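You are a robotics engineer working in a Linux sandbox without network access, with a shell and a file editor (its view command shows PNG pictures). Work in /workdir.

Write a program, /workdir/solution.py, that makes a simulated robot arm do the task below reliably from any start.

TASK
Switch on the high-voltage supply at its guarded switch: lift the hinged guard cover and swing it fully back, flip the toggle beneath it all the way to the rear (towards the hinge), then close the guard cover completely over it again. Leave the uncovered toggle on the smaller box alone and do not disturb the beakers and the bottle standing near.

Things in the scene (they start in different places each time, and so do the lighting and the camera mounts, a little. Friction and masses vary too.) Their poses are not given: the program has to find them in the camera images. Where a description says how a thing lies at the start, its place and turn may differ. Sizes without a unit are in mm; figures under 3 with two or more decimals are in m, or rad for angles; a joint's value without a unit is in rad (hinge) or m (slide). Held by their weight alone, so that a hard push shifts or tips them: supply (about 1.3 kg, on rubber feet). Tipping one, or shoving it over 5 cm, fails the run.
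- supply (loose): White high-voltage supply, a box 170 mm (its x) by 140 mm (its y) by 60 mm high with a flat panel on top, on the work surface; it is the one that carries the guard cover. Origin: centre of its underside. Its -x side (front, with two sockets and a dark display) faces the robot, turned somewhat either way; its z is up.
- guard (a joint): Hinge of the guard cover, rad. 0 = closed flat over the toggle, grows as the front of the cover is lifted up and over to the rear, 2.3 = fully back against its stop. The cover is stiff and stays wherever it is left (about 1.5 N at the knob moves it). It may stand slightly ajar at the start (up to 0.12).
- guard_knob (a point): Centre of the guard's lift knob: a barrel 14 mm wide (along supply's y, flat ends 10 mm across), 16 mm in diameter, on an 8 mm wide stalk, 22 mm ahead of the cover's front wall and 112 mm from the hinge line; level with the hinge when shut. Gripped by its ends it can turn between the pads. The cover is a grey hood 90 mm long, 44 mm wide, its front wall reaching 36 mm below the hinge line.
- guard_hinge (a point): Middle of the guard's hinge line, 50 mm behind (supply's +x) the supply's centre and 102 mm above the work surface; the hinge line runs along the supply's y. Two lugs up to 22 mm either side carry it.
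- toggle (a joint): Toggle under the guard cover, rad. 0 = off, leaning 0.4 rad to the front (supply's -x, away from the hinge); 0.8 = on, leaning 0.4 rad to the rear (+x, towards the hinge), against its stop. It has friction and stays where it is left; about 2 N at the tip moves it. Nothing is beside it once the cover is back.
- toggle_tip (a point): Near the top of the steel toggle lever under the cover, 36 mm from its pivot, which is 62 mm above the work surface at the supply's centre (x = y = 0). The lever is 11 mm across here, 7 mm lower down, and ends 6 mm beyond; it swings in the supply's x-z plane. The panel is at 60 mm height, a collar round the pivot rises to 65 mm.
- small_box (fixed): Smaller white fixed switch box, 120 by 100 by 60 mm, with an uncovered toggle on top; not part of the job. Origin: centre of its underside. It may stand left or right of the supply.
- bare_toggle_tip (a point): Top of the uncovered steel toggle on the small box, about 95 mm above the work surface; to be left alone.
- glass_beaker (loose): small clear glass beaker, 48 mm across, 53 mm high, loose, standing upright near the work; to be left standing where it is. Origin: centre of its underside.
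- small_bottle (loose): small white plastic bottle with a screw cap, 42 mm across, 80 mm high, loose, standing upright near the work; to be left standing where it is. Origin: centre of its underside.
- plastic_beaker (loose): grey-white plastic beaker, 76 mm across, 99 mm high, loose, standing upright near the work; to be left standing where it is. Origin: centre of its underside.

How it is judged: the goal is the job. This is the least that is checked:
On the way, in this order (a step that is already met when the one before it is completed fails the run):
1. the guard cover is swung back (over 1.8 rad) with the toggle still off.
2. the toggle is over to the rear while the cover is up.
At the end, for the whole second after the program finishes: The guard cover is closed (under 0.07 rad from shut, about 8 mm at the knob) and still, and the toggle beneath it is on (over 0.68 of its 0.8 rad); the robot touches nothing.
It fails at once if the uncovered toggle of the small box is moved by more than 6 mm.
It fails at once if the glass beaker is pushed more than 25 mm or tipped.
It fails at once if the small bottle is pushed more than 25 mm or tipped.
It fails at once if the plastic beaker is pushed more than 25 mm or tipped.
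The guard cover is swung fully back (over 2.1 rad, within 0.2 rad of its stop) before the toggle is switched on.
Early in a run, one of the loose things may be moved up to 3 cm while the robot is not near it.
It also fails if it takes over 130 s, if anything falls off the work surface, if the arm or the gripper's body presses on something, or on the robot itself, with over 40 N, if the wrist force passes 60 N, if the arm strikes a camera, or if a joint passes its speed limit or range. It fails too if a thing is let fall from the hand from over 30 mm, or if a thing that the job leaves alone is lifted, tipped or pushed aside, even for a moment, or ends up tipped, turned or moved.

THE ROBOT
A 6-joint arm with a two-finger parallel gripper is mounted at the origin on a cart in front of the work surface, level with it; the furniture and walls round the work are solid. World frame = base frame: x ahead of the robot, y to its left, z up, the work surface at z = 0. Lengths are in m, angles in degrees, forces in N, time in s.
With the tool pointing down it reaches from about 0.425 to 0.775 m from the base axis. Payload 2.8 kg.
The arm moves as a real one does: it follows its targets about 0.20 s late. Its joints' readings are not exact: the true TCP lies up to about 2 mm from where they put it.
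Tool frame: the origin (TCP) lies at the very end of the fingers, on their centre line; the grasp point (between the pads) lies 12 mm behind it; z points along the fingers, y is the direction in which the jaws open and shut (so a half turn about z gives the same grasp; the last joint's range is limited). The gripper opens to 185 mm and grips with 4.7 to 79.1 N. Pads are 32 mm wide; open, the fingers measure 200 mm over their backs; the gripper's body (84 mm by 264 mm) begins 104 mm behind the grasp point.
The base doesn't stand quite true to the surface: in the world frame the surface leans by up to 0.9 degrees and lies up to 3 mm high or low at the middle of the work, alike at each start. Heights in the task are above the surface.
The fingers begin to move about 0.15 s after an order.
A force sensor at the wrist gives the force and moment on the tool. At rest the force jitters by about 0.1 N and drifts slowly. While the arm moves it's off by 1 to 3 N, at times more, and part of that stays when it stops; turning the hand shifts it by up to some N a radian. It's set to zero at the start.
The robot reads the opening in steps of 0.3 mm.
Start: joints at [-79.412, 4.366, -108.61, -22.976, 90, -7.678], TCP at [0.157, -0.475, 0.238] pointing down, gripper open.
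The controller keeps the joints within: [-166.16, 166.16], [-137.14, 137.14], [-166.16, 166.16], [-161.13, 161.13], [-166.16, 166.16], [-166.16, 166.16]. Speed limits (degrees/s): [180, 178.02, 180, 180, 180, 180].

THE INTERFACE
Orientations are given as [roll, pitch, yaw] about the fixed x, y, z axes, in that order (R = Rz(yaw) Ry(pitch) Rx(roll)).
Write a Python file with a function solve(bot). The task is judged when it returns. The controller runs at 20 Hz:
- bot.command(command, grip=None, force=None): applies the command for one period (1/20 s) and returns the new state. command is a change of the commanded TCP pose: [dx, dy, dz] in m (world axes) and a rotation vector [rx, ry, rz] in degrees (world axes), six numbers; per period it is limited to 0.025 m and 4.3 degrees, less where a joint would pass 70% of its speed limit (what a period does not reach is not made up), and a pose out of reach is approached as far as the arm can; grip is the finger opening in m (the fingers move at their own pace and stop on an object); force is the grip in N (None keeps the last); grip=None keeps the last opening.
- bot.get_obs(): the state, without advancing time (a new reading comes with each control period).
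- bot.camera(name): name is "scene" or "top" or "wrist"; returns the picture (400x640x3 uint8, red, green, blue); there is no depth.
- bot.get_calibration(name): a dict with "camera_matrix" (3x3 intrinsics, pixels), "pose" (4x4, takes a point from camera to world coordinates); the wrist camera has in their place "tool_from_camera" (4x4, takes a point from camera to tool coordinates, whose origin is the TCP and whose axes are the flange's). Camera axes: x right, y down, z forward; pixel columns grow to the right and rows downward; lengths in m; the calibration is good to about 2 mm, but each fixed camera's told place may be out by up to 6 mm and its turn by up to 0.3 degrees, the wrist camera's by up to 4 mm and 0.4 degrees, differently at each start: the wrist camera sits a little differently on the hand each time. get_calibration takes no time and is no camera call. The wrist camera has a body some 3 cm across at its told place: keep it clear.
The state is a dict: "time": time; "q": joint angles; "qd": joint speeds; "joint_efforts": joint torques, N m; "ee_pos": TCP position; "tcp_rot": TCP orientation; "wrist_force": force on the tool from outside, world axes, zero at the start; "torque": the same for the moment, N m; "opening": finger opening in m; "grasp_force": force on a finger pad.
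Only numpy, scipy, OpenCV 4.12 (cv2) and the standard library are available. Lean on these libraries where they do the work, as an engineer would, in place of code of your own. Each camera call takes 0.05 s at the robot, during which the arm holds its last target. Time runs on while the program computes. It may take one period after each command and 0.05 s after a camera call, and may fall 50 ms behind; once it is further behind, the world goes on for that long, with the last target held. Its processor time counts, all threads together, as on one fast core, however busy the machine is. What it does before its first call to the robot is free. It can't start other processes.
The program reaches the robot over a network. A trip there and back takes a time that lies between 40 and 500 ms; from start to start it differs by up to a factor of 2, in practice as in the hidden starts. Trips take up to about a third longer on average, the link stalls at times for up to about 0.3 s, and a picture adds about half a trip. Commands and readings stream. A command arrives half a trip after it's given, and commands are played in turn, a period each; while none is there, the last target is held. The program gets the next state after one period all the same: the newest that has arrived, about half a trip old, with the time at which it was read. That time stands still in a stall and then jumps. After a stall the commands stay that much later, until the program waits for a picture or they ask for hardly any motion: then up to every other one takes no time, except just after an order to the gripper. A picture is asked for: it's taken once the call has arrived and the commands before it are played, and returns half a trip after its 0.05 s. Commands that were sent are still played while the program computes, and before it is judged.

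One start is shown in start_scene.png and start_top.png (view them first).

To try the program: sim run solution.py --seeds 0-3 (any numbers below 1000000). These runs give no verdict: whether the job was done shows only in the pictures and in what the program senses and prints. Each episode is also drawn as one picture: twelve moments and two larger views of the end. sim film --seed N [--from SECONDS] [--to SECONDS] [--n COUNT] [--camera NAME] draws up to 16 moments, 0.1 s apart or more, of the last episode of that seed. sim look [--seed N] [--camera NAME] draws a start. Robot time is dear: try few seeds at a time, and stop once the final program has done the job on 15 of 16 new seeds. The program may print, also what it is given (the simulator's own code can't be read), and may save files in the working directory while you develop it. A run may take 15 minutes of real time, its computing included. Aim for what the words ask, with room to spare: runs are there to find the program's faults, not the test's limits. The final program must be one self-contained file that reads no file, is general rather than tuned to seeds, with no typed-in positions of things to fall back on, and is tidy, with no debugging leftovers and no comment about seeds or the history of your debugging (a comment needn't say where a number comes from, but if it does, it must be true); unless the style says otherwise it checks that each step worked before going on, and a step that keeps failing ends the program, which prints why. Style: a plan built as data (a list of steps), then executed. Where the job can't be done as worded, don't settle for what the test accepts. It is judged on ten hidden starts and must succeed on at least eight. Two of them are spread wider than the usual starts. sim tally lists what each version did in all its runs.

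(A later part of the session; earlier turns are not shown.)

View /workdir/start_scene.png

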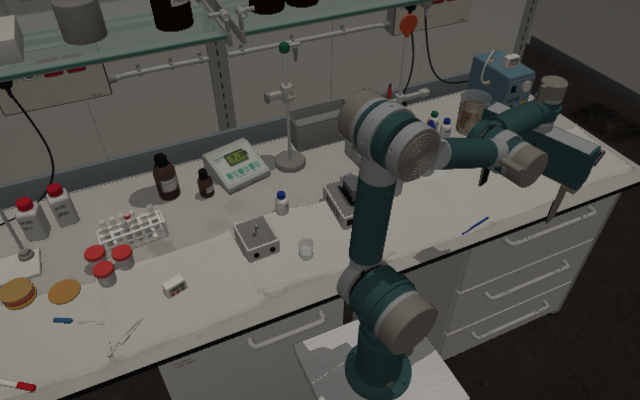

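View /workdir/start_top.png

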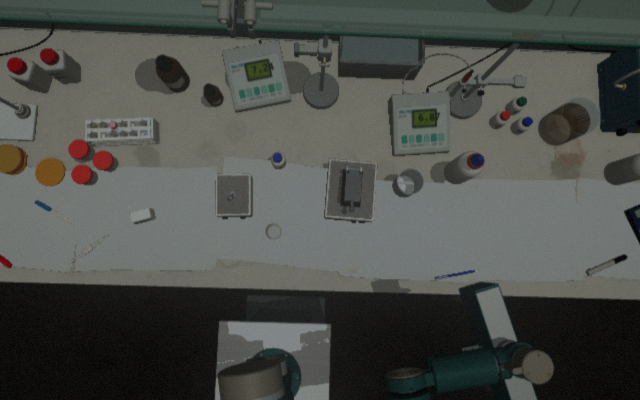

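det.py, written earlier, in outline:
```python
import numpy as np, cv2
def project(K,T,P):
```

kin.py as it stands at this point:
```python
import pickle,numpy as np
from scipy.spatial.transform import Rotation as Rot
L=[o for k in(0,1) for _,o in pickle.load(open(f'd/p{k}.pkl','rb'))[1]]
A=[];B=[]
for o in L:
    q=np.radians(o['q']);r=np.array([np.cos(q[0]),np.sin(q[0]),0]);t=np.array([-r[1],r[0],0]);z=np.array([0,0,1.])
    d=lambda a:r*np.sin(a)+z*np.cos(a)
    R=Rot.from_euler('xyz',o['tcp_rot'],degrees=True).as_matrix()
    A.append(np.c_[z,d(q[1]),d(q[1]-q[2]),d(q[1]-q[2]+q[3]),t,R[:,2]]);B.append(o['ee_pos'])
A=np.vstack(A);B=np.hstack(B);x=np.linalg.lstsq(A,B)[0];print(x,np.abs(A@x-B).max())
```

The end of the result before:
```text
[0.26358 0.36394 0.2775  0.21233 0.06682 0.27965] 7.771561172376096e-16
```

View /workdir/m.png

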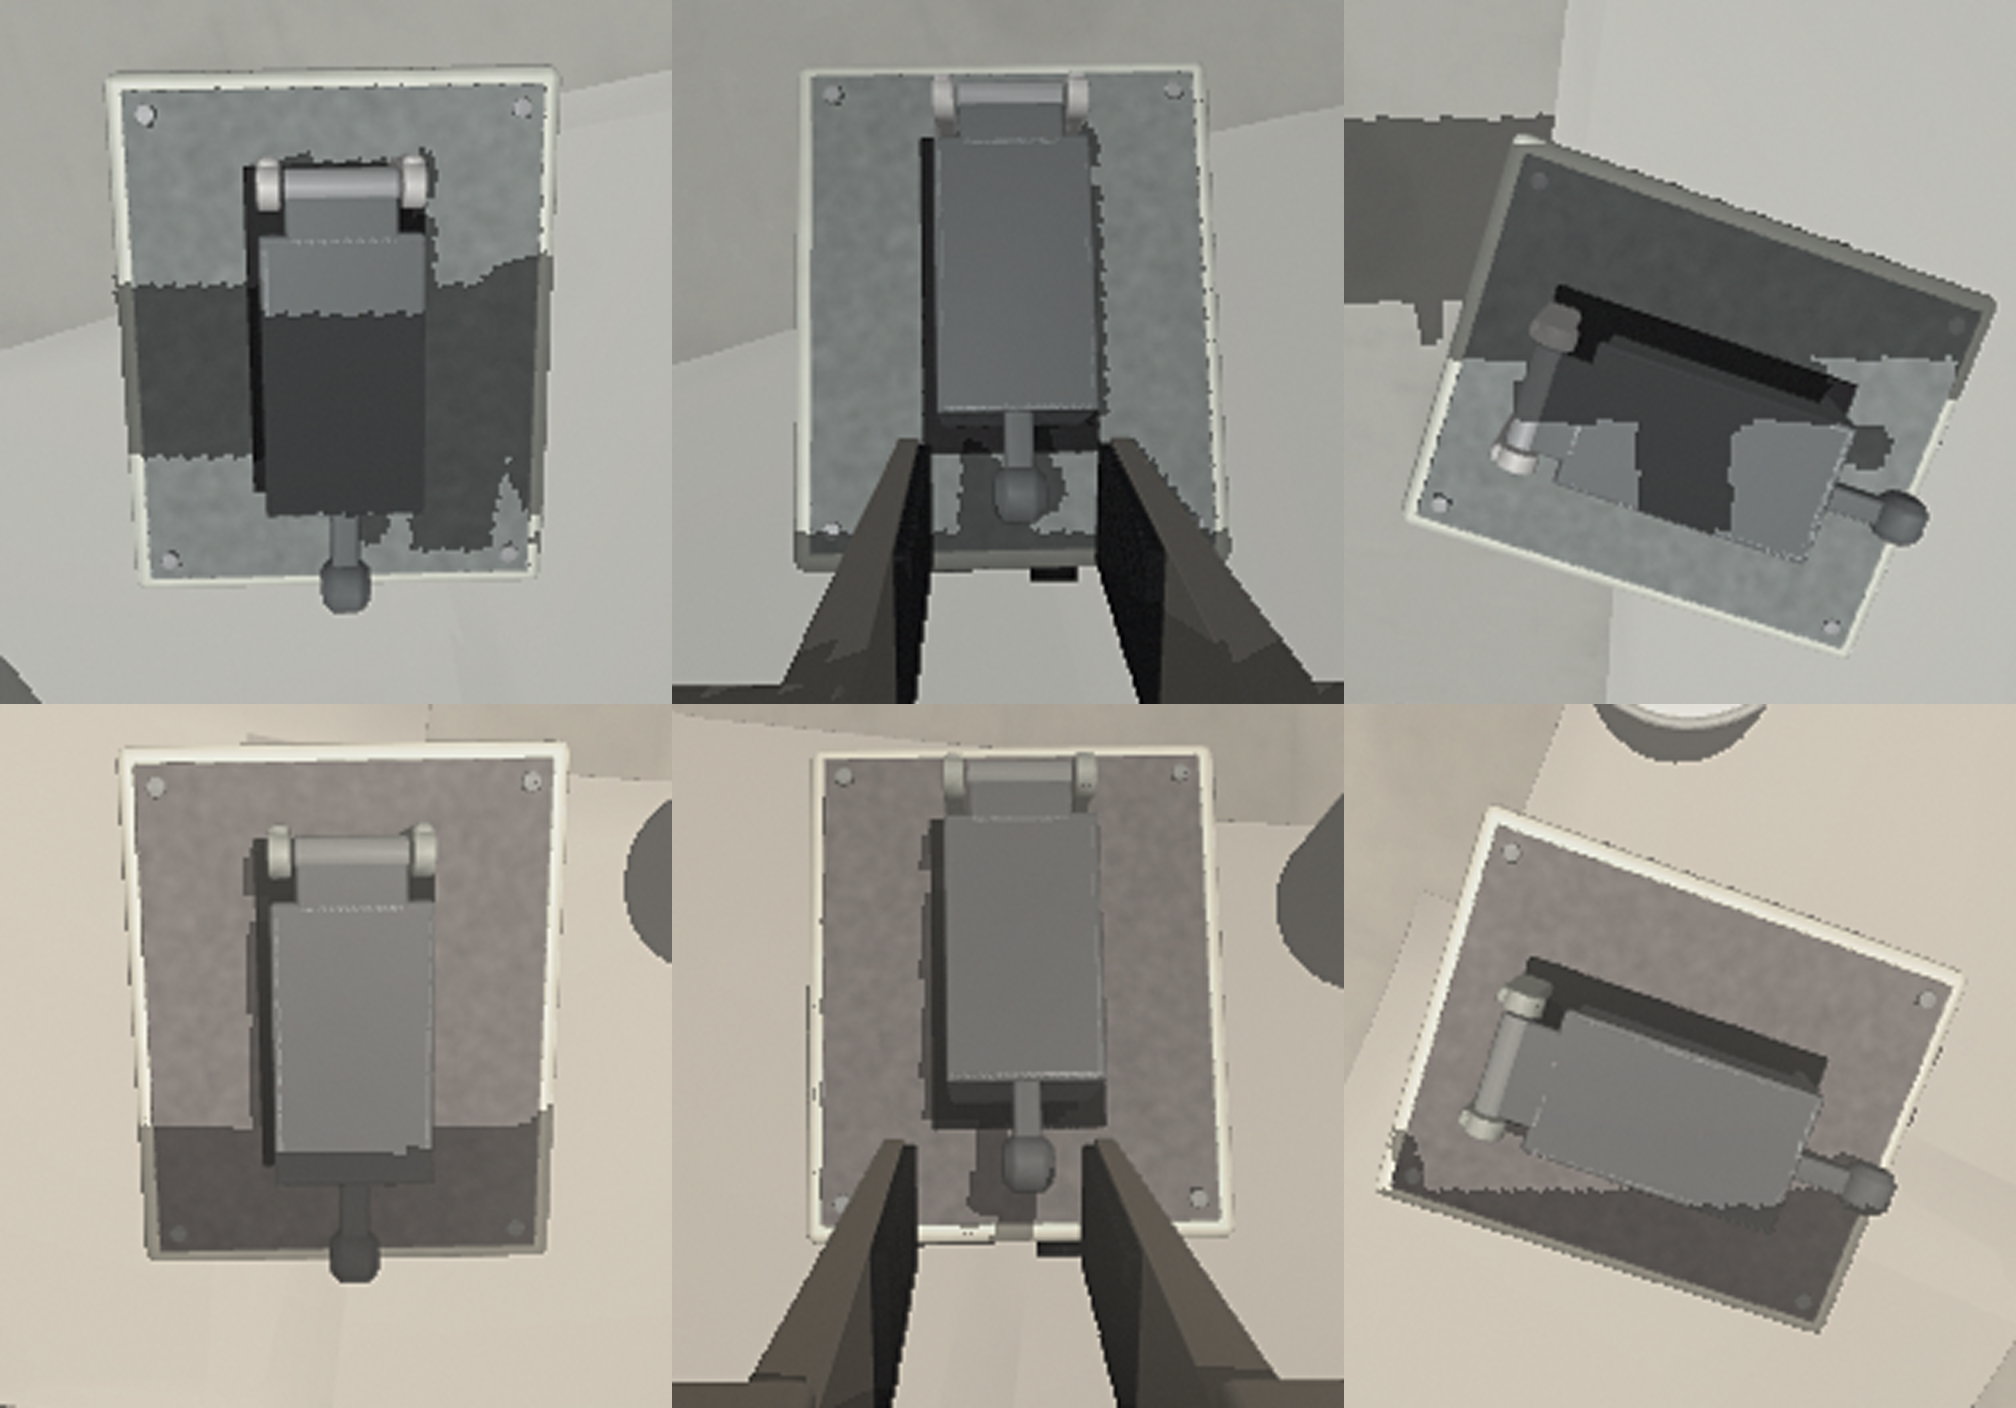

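```bash
cd /workdir; cat > ba.py <<'E'
import pickle,numpy as np,cv2
from scipy.spatial.transform import Rotation as Rot
from scipy.optimize import least_squares
from scipy.ndimage import map_coordinates
from det import *
np.set_printoptions(precision=3,suppress=True,linewidth=160)
def pose(p,R):
    T=np.eye(4);T[:3,:3]=R.as_matrix();T[:3,3]=p;return T
def tool(o): return pose(o['ee_pos'],Rot.from_euler('xyz',o['tcp_rot'],degrees=True))
def tf(T,P): return P@T[:3,:3].T+T[:3,3]
def panel(hx,hy):
    s=np.linspace(-.9,.9,40);o=np.ones(40);z=0*o
    P=np.vstack([np.c_[hx*o,hy*s],np.c_[-hx*o,hy*s],np.c_[hx*s,hy*o],np.c_[hx*s,-hy*o]]);P=np.c_[P,np.full(160,.06)]
    N=np.repeat([[1,0,0],[-1,0,0],[0,1,0],[0,-1,0]],40,0);return P,N
def search(g,K,T,P,N,D,rng):
    u=project(K,T,P);t=project(K,T,P+D*1e-3)-u;n=t[:,::-1]*[1,-1];n/=np.linalg.norm(n,axis=1)[:,None]
    n*=np.sign(((project(K,T,P+N*1e-3)-u)*n).sum(1))[:,None]
    s=np.arange(-rng-1,rng+1.01,.25);q=u[:,None]+n[:,None]*s[:,None]
    v=map_coordinates(g,[q[...,1],q[...,0]],order=3);d=v[:,6:]-v[:,:-6];i=d.argmax(1)
    return u+n*s[3:-3][i][:,None],n,d.max(1)
if __name__=='__main__':
  out=[]
  for k in(0,1):
    views,log,c,(x,y,yaw),top,ct=pickle.load(open(f'd/p{k}.pkl','rb'))
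    K0=np.array(c['camera_matrix']);X0=np.array(c['tool_from_camera']);print(K0,X0)
    r,sec=find_rim(views[0][0],K0,tool(views[0][1])@X0,(x,y),.15,.001,yaw+np.radians(np.arange(-6,7)),inset=.004);print(r,sec)
    def un(p):
        K=K0.copy();K[0,0]+=p[14];K[1,1]+=p[14];K[:2,2]+=p[15:17]
        return pose(p[:3]/1e3,Rot.from_rotvec(p[3:6],degrees=True)),pose(X0[:3,3]+p[6:9]/1e3,Rot.from_rotvec(p[9:12],degrees=True)*Rot.from_matrix(X0[:3,:3])),panel(*p[12:14]/1e3),K
    p=np.r_[r[1]*1e3,r[2]*1e3,0,0,0,np.degrees(r[3]),np.zeros(6),81,66,0,0,0]
    for rng in(4,2,1.5):
        S,X,(P,N),K=un(p);M=[]
        for im,o in views:
            g=cv2.GaussianBlur(cv2.cvtColor(im,cv2.COLOR_RGB2GRAY).astype(np.float32),(0,0),.5)
            M.append(search(g,K,np.linalg.inv(S)@tool(o)@X,P,N,np.cross(N,[0,0,1]),rng))
        def res(p):
            S,X,(P,N),K=un(p)
            return np.hstack([((project(K,tool(o)@X,tf(S,P))-u)*n).sum(1)[w>8] for (im,o),(u,n,w) in zip(views,M)])
        f=least_squares(res,p,loss='cauchy',f_scale=.3,x_scale='jac');p=f.x
    print(p,np.median(abs(f.fun)));print(np.sqrt(np.diag(np.linalg.inv(f.jac.T@f.jac)))*.2)
    S,X,_,K=un(p);pickle.dump((S,X,K),open(f'd/ba{k}.pkl','wb'))
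    im,o=views[1];Z=8;b=cv2.resize(im[...,::-1],None,fx=Z,fy=Z,interpolation=cv2.INTER_CUBIC)
    for sg in(1,-1):
        h=o['opening']/2*sg
        u=project(K,X,[[.016,h,0],[-.016,h,0],[-.016,h,-.06],[.016,h,-.06],[.016,h,0],[.016,h+sg*.0075,0]])
        cv2.polylines(b,[np.int32((u+.5)*Z)],False,(0,0,255),1)
    out.append(np.hstack([b[205*Z:310*Z,100*Z:220*Z],b[205*Z:310*Z,430*Z:550*Z]]))
  cv2.imwrite('m.png',np.vstack(out))
E
python3 ba.py
```

View /workdir/m.png

```text
[[284.12    0.    317.393]
 [  0.    284.12  201.397]
 [  0.      0.      1.   ]] [[ 0.    -0.975 -0.224  0.074]
 [ 1.     0.    -0.    -0.005]
 [ 0.    -0.224  0.975 -0.21 ]
 [ 0.     0.     0.     1.   ]]
(0.6427655220031738, np.float64(0.5627970081260019), np.float64(0.19722718153573388), np.float64(-0.24434609527920612)) (0.310100257396698, np.float64(0.506764386041471), np.float64(0.20810584240608695), np.float64(-0.24434609527920612))
[564.614 197.179   1.894   0.43   -0.106 -14.273   2.938  -3.574   2.893  -0.575  -0.118   0.248  79.036  64.085  -0.218   0.52   -0.363] 0.18349782064277095
[0.044 0.052 0.076 0.062 0.049 0.021 0.171 0.154 0.489 0.081 0.062 0.025 0.036 0.032 0.452 0.418 0.326]
[[284.12    0.    317.393]
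 [  0.    284.12  201.397]
 [  0.      0.      1.   ]] [[ 0.    -0.975 -0.224  0.074]
 [ 1.     0.    -0.    -0.005]
 [ 0.    -0.224  0.975 -0.21 ]
 [ 0.     0.     0.     1.   ]]
(0.5885117053985596, np.float64(0.48024090371640793), np.float64(-0.21758319713404717), np.float64(0.06981317007977318)) (0.21765907108783722, np.float64(0.4750181350857074), np.float64(-0.13474075562377238), np.float64(0.08726646259971649))
[ 483.155 -222.453   -3.977   -1.5     -1.48     3.765    0.821    1.731    3.871   -1.473    0.85    -0.14    82.004   67.048   -0.875    7.405   -4.565] 0.24015892844158304
[0.06  0.085 0.113 0.103 0.067 0.026 0.208 0.18  0.604 0.113 0.075 0.032 0.05  0.045 0.501 0.567 0.424]
```

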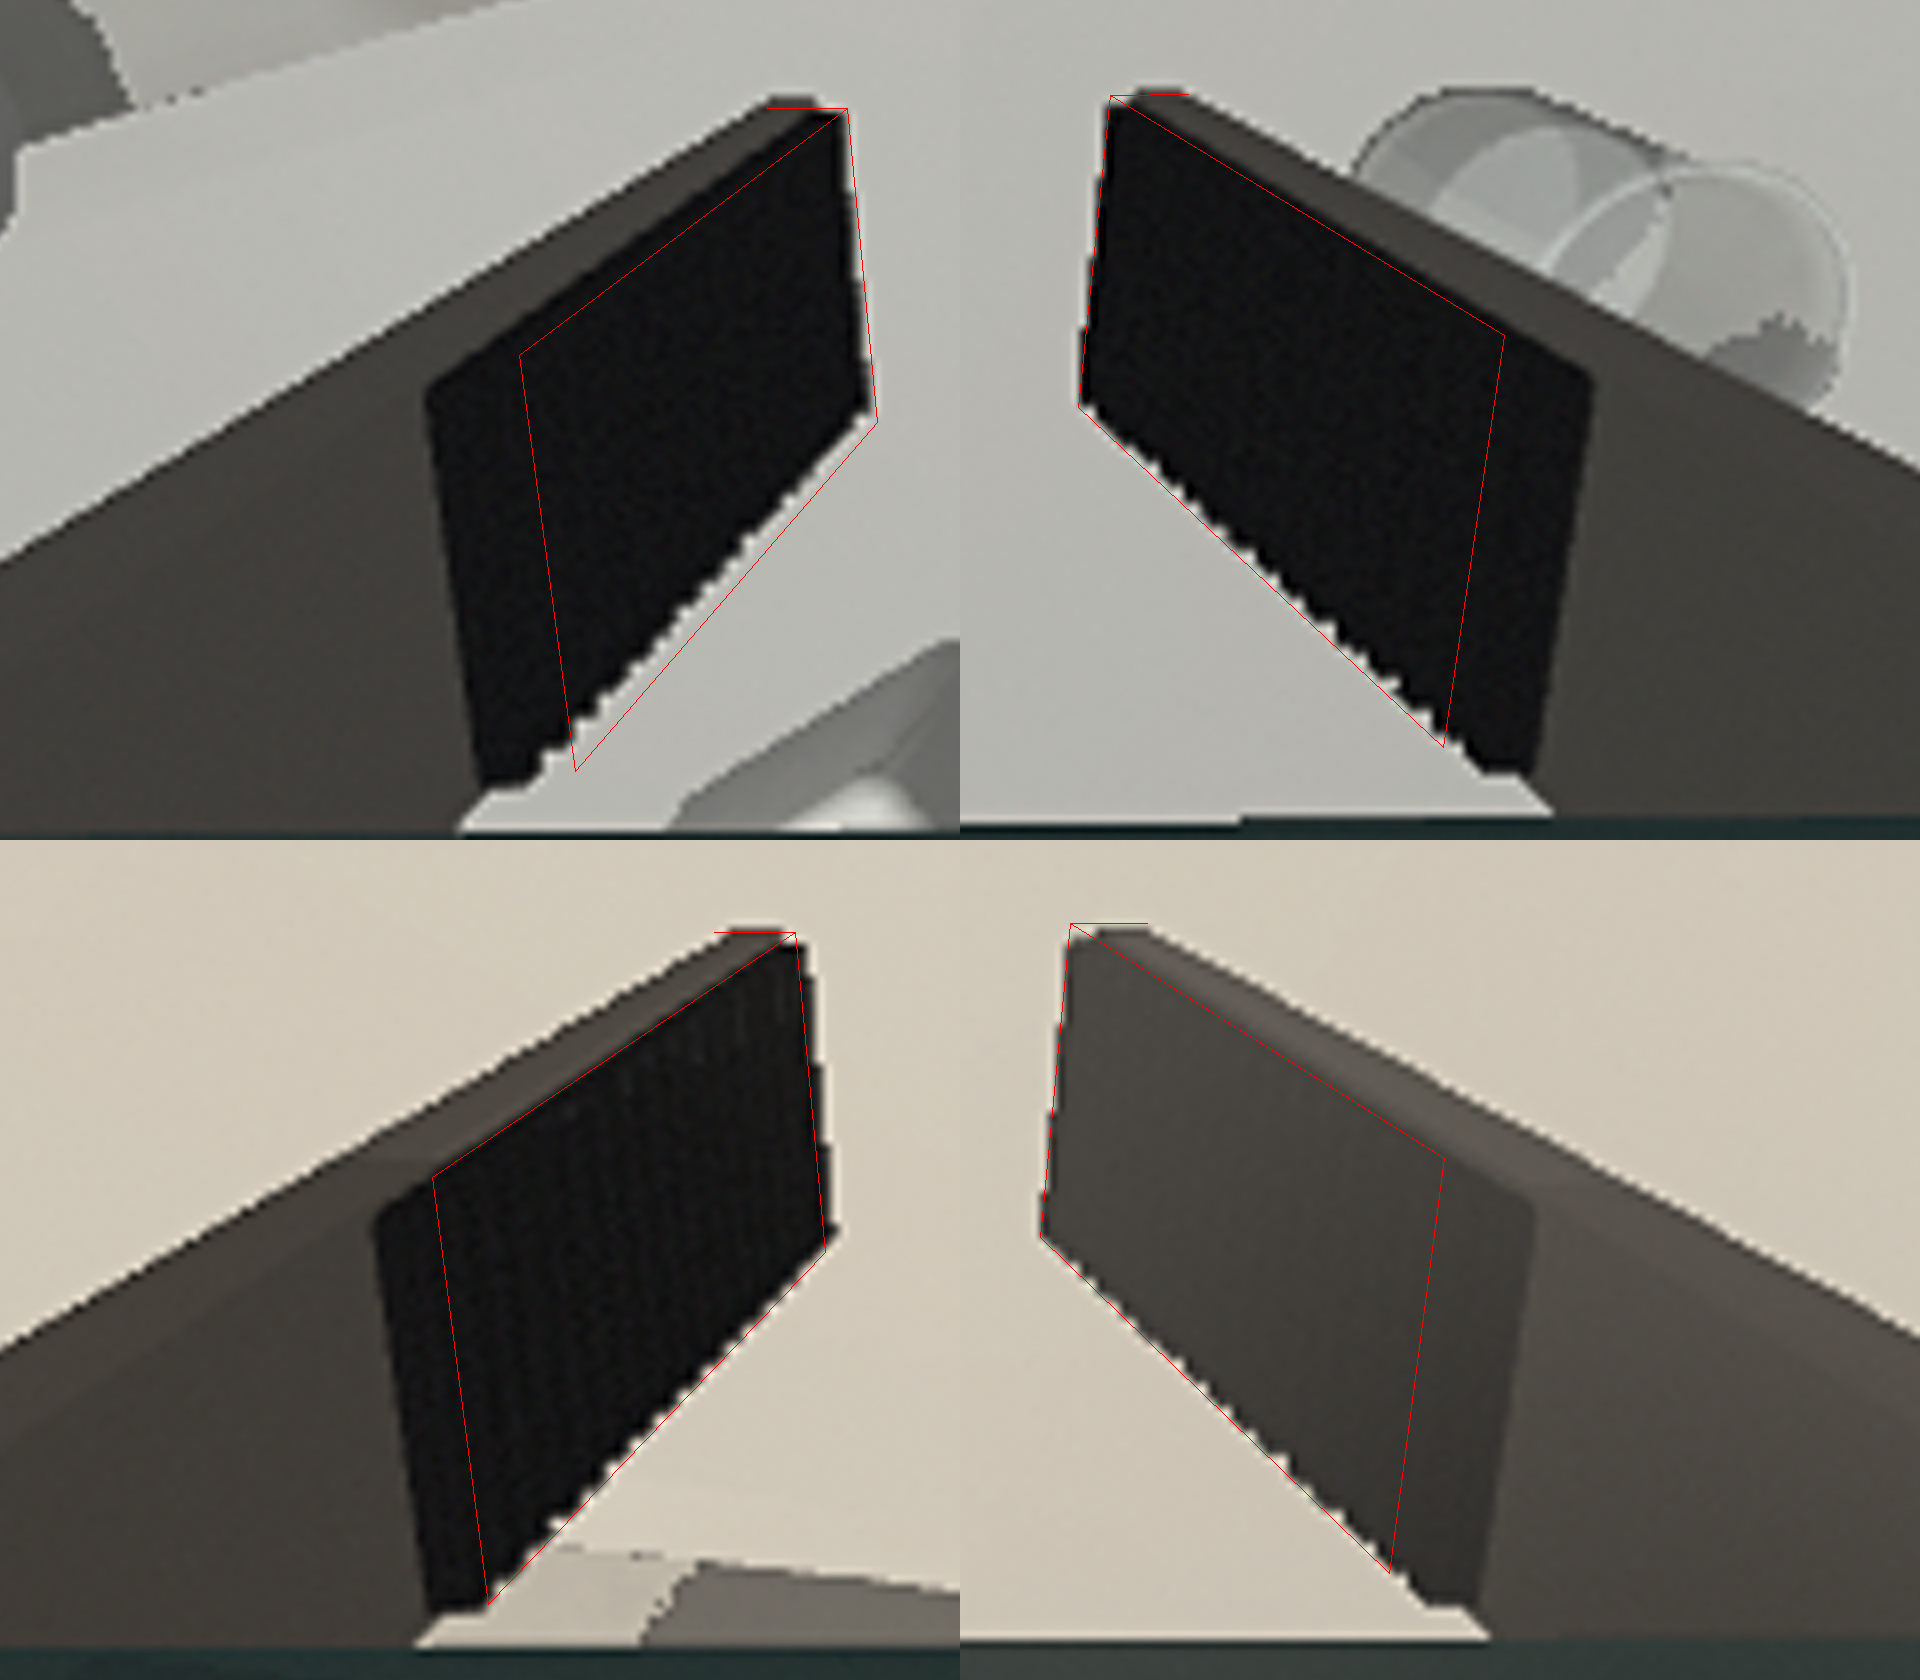

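```bash
cd /workdir; cat > ba2.py <<'E'
from ba import *
for k in(0,1):
    views,log,c,(x,y,yaw),top,ct=pickle.load(open(f'd/p{k}.pkl','rb'))
    K0=K=np.array(c['camera_matrix']);X0=np.array(c['tool_from_camera']);M=[]
    P,N=panel(.08,.065)
    for im,o in views[:8]:
        T=tool(o)@X0
        r,sec=find_rim(im,K,T,(x,y),.15,.001,yaw+np.radians(np.arange(-4,5)),hx=.082,hy=.067,inset=.004)
        p=np.r_[r[1]*1e3,r[2]*1e3,0,0,0,np.degrees(r[3])]
        g=cv2.GaussianBlur(cv2.cvtColor(im,cv2.COLOR_RGB2GRAY).astype(np.float32),(0,0),.5)
        SS=lambda p:pose(p[:3]/1e3,Rot.from_rotvec(p[3:6],degrees=True))
        for rng in (3,2,1.5):
            u,n,w=search(g,K,np.linalg.inv(SS(p))@T,P,N,np.cross(N,[0,0,1]),rng)
            f=least_squares(lambda p:((project(K,T,tf(SS(p),P))-u)*n).sum(1)[w>8],p,loss='cauchy',f_scale=.3);p=f.x
        print(round(r[0],2),tf(SS(p),np.array([0,0,.06]))*1e3,p[3:],np.median(abs(f.fun)).round(2),len(f.fun));M.append((u,n,w))
    for wk in (100,.01):
        def un(p):
            K=K0.copy();K[0,0]+=p[14];K[1,1]+=p[14];K[:2,2]+=p[15:17]
            return SS(p),pose(X0[:3,3]+p[6:9]/1e3,Rot.from_rotvec(p[9:12],degrees=True)*Rot.from_matrix(X0[:3,:3])),panel(*p[12:14]/1e3),K
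        def res(p):
            S,X,(P,N),K=un(p)
            return np.hstack([((project(K,tool(o)@X,tf(S,P))-u)*n).sum(1)[w>8] for (im,o),(u,n,w) in zip(views,M)])
        p0=np.r_[p,np.zeros(6),80,65,0,0,0]
        if wk>1: f=least_squares(lambda p:res(np.r_[p,0,0,0]),p0[:14],loss='cauchy',f_scale=.3,x_scale='jac');S,X,_,_=un(np.r_[f.x,0,0,0]);pickle.dump((S,X,K),open(f'd/ba{k}.pkl','wb'))
        else: f=least_squares(res,p0,loss='cauchy',f_scale=.3,x_scale='jac')
        print(f.x,np.median(abs(f.fun)))
E
python3 ba2.py
```

```text
0.77 [561.972 196.442  59.259] [  1.571  -0.003 -14.019] 0.19 155
0.76 [561.681 195.849  60.095] [  1.056   0.243 -13.961] 0.24 158
0.6 [561.796 195.962  60.433] [  1.189  -0.669 -13.984] 0.2 140
0.63 [562.183 195.695  59.975] [  0.991  -0.076 -13.869] 0.13 141
0.73 [562.239 195.755  60.225] [  0.686  -0.171 -13.903] 0.02 143
0.78 [562.255 195.742  60.116] [  0.741  -0.15  -13.889] 0.01 147
0.74 [562.354 193.862  63.89 ] [ -0.38   -4.644 -13.85 ] 0.24 154
0.75 [562.729 199.716  60.099] [  0.328  -0.355 -13.926] 0.02 154
[564.621 197.192   1.816   0.441  -0.105 -14.185   2.698  -3.545   3.106  -0.462  -0.149   0.184  78.913  63.997] 0.15265205973898344
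[564.637 197.137   1.759   0.377  -0.13  -14.202   2.734  -3.51    2.856  -0.583  -0.07    0.176  78.868  63.955   0.518   0.659  -0.379] 0.1497154631058135
0.64 [ 483.028 -221.331   62.618] [3.427 5.142 2.863] 0.27 160
0.78 [ 483.711 -222.715   60.017] [0.626 5.498 4.203] 0.28 155
0.54 [ 483.226 -221.741   56.478] [ 0.498 -0.278  3.995] 0.12 144
0.61 [ 483.395 -221.933   55.675] [ 0.561 -0.61   4.021] 0.03 143
0.71 [ 483.617 -221.937   55.893] [ 0.565 -0.575  3.993] 0.21 147
0.75 [ 483.613 -221.945   55.891] [ 0.58  -0.572  3.99 ] 0.02 148
0.73 [ 482.367 -225.887   56.011] [ 0.661 -0.026  3.936] 0.01 154
0.71 [ 485.467 -221.517   59.294] [5.898 0.216 4.16 ] 0.26 155
[ 485.139 -223.376   -1.817    0.66    -0.354    3.611    1.85     2.011    1.987   -0.101   -0.07     0.384   79.059   64.171] 0.1725081177538433
[ 485.105 -223.154   -1.994    0.846   -0.33     3.691    1.421    1.432   -2.924    0.041   -0.214    0.34    79.05    64.163    4.527   -1.195    2.217] 0.16880803060611743
```

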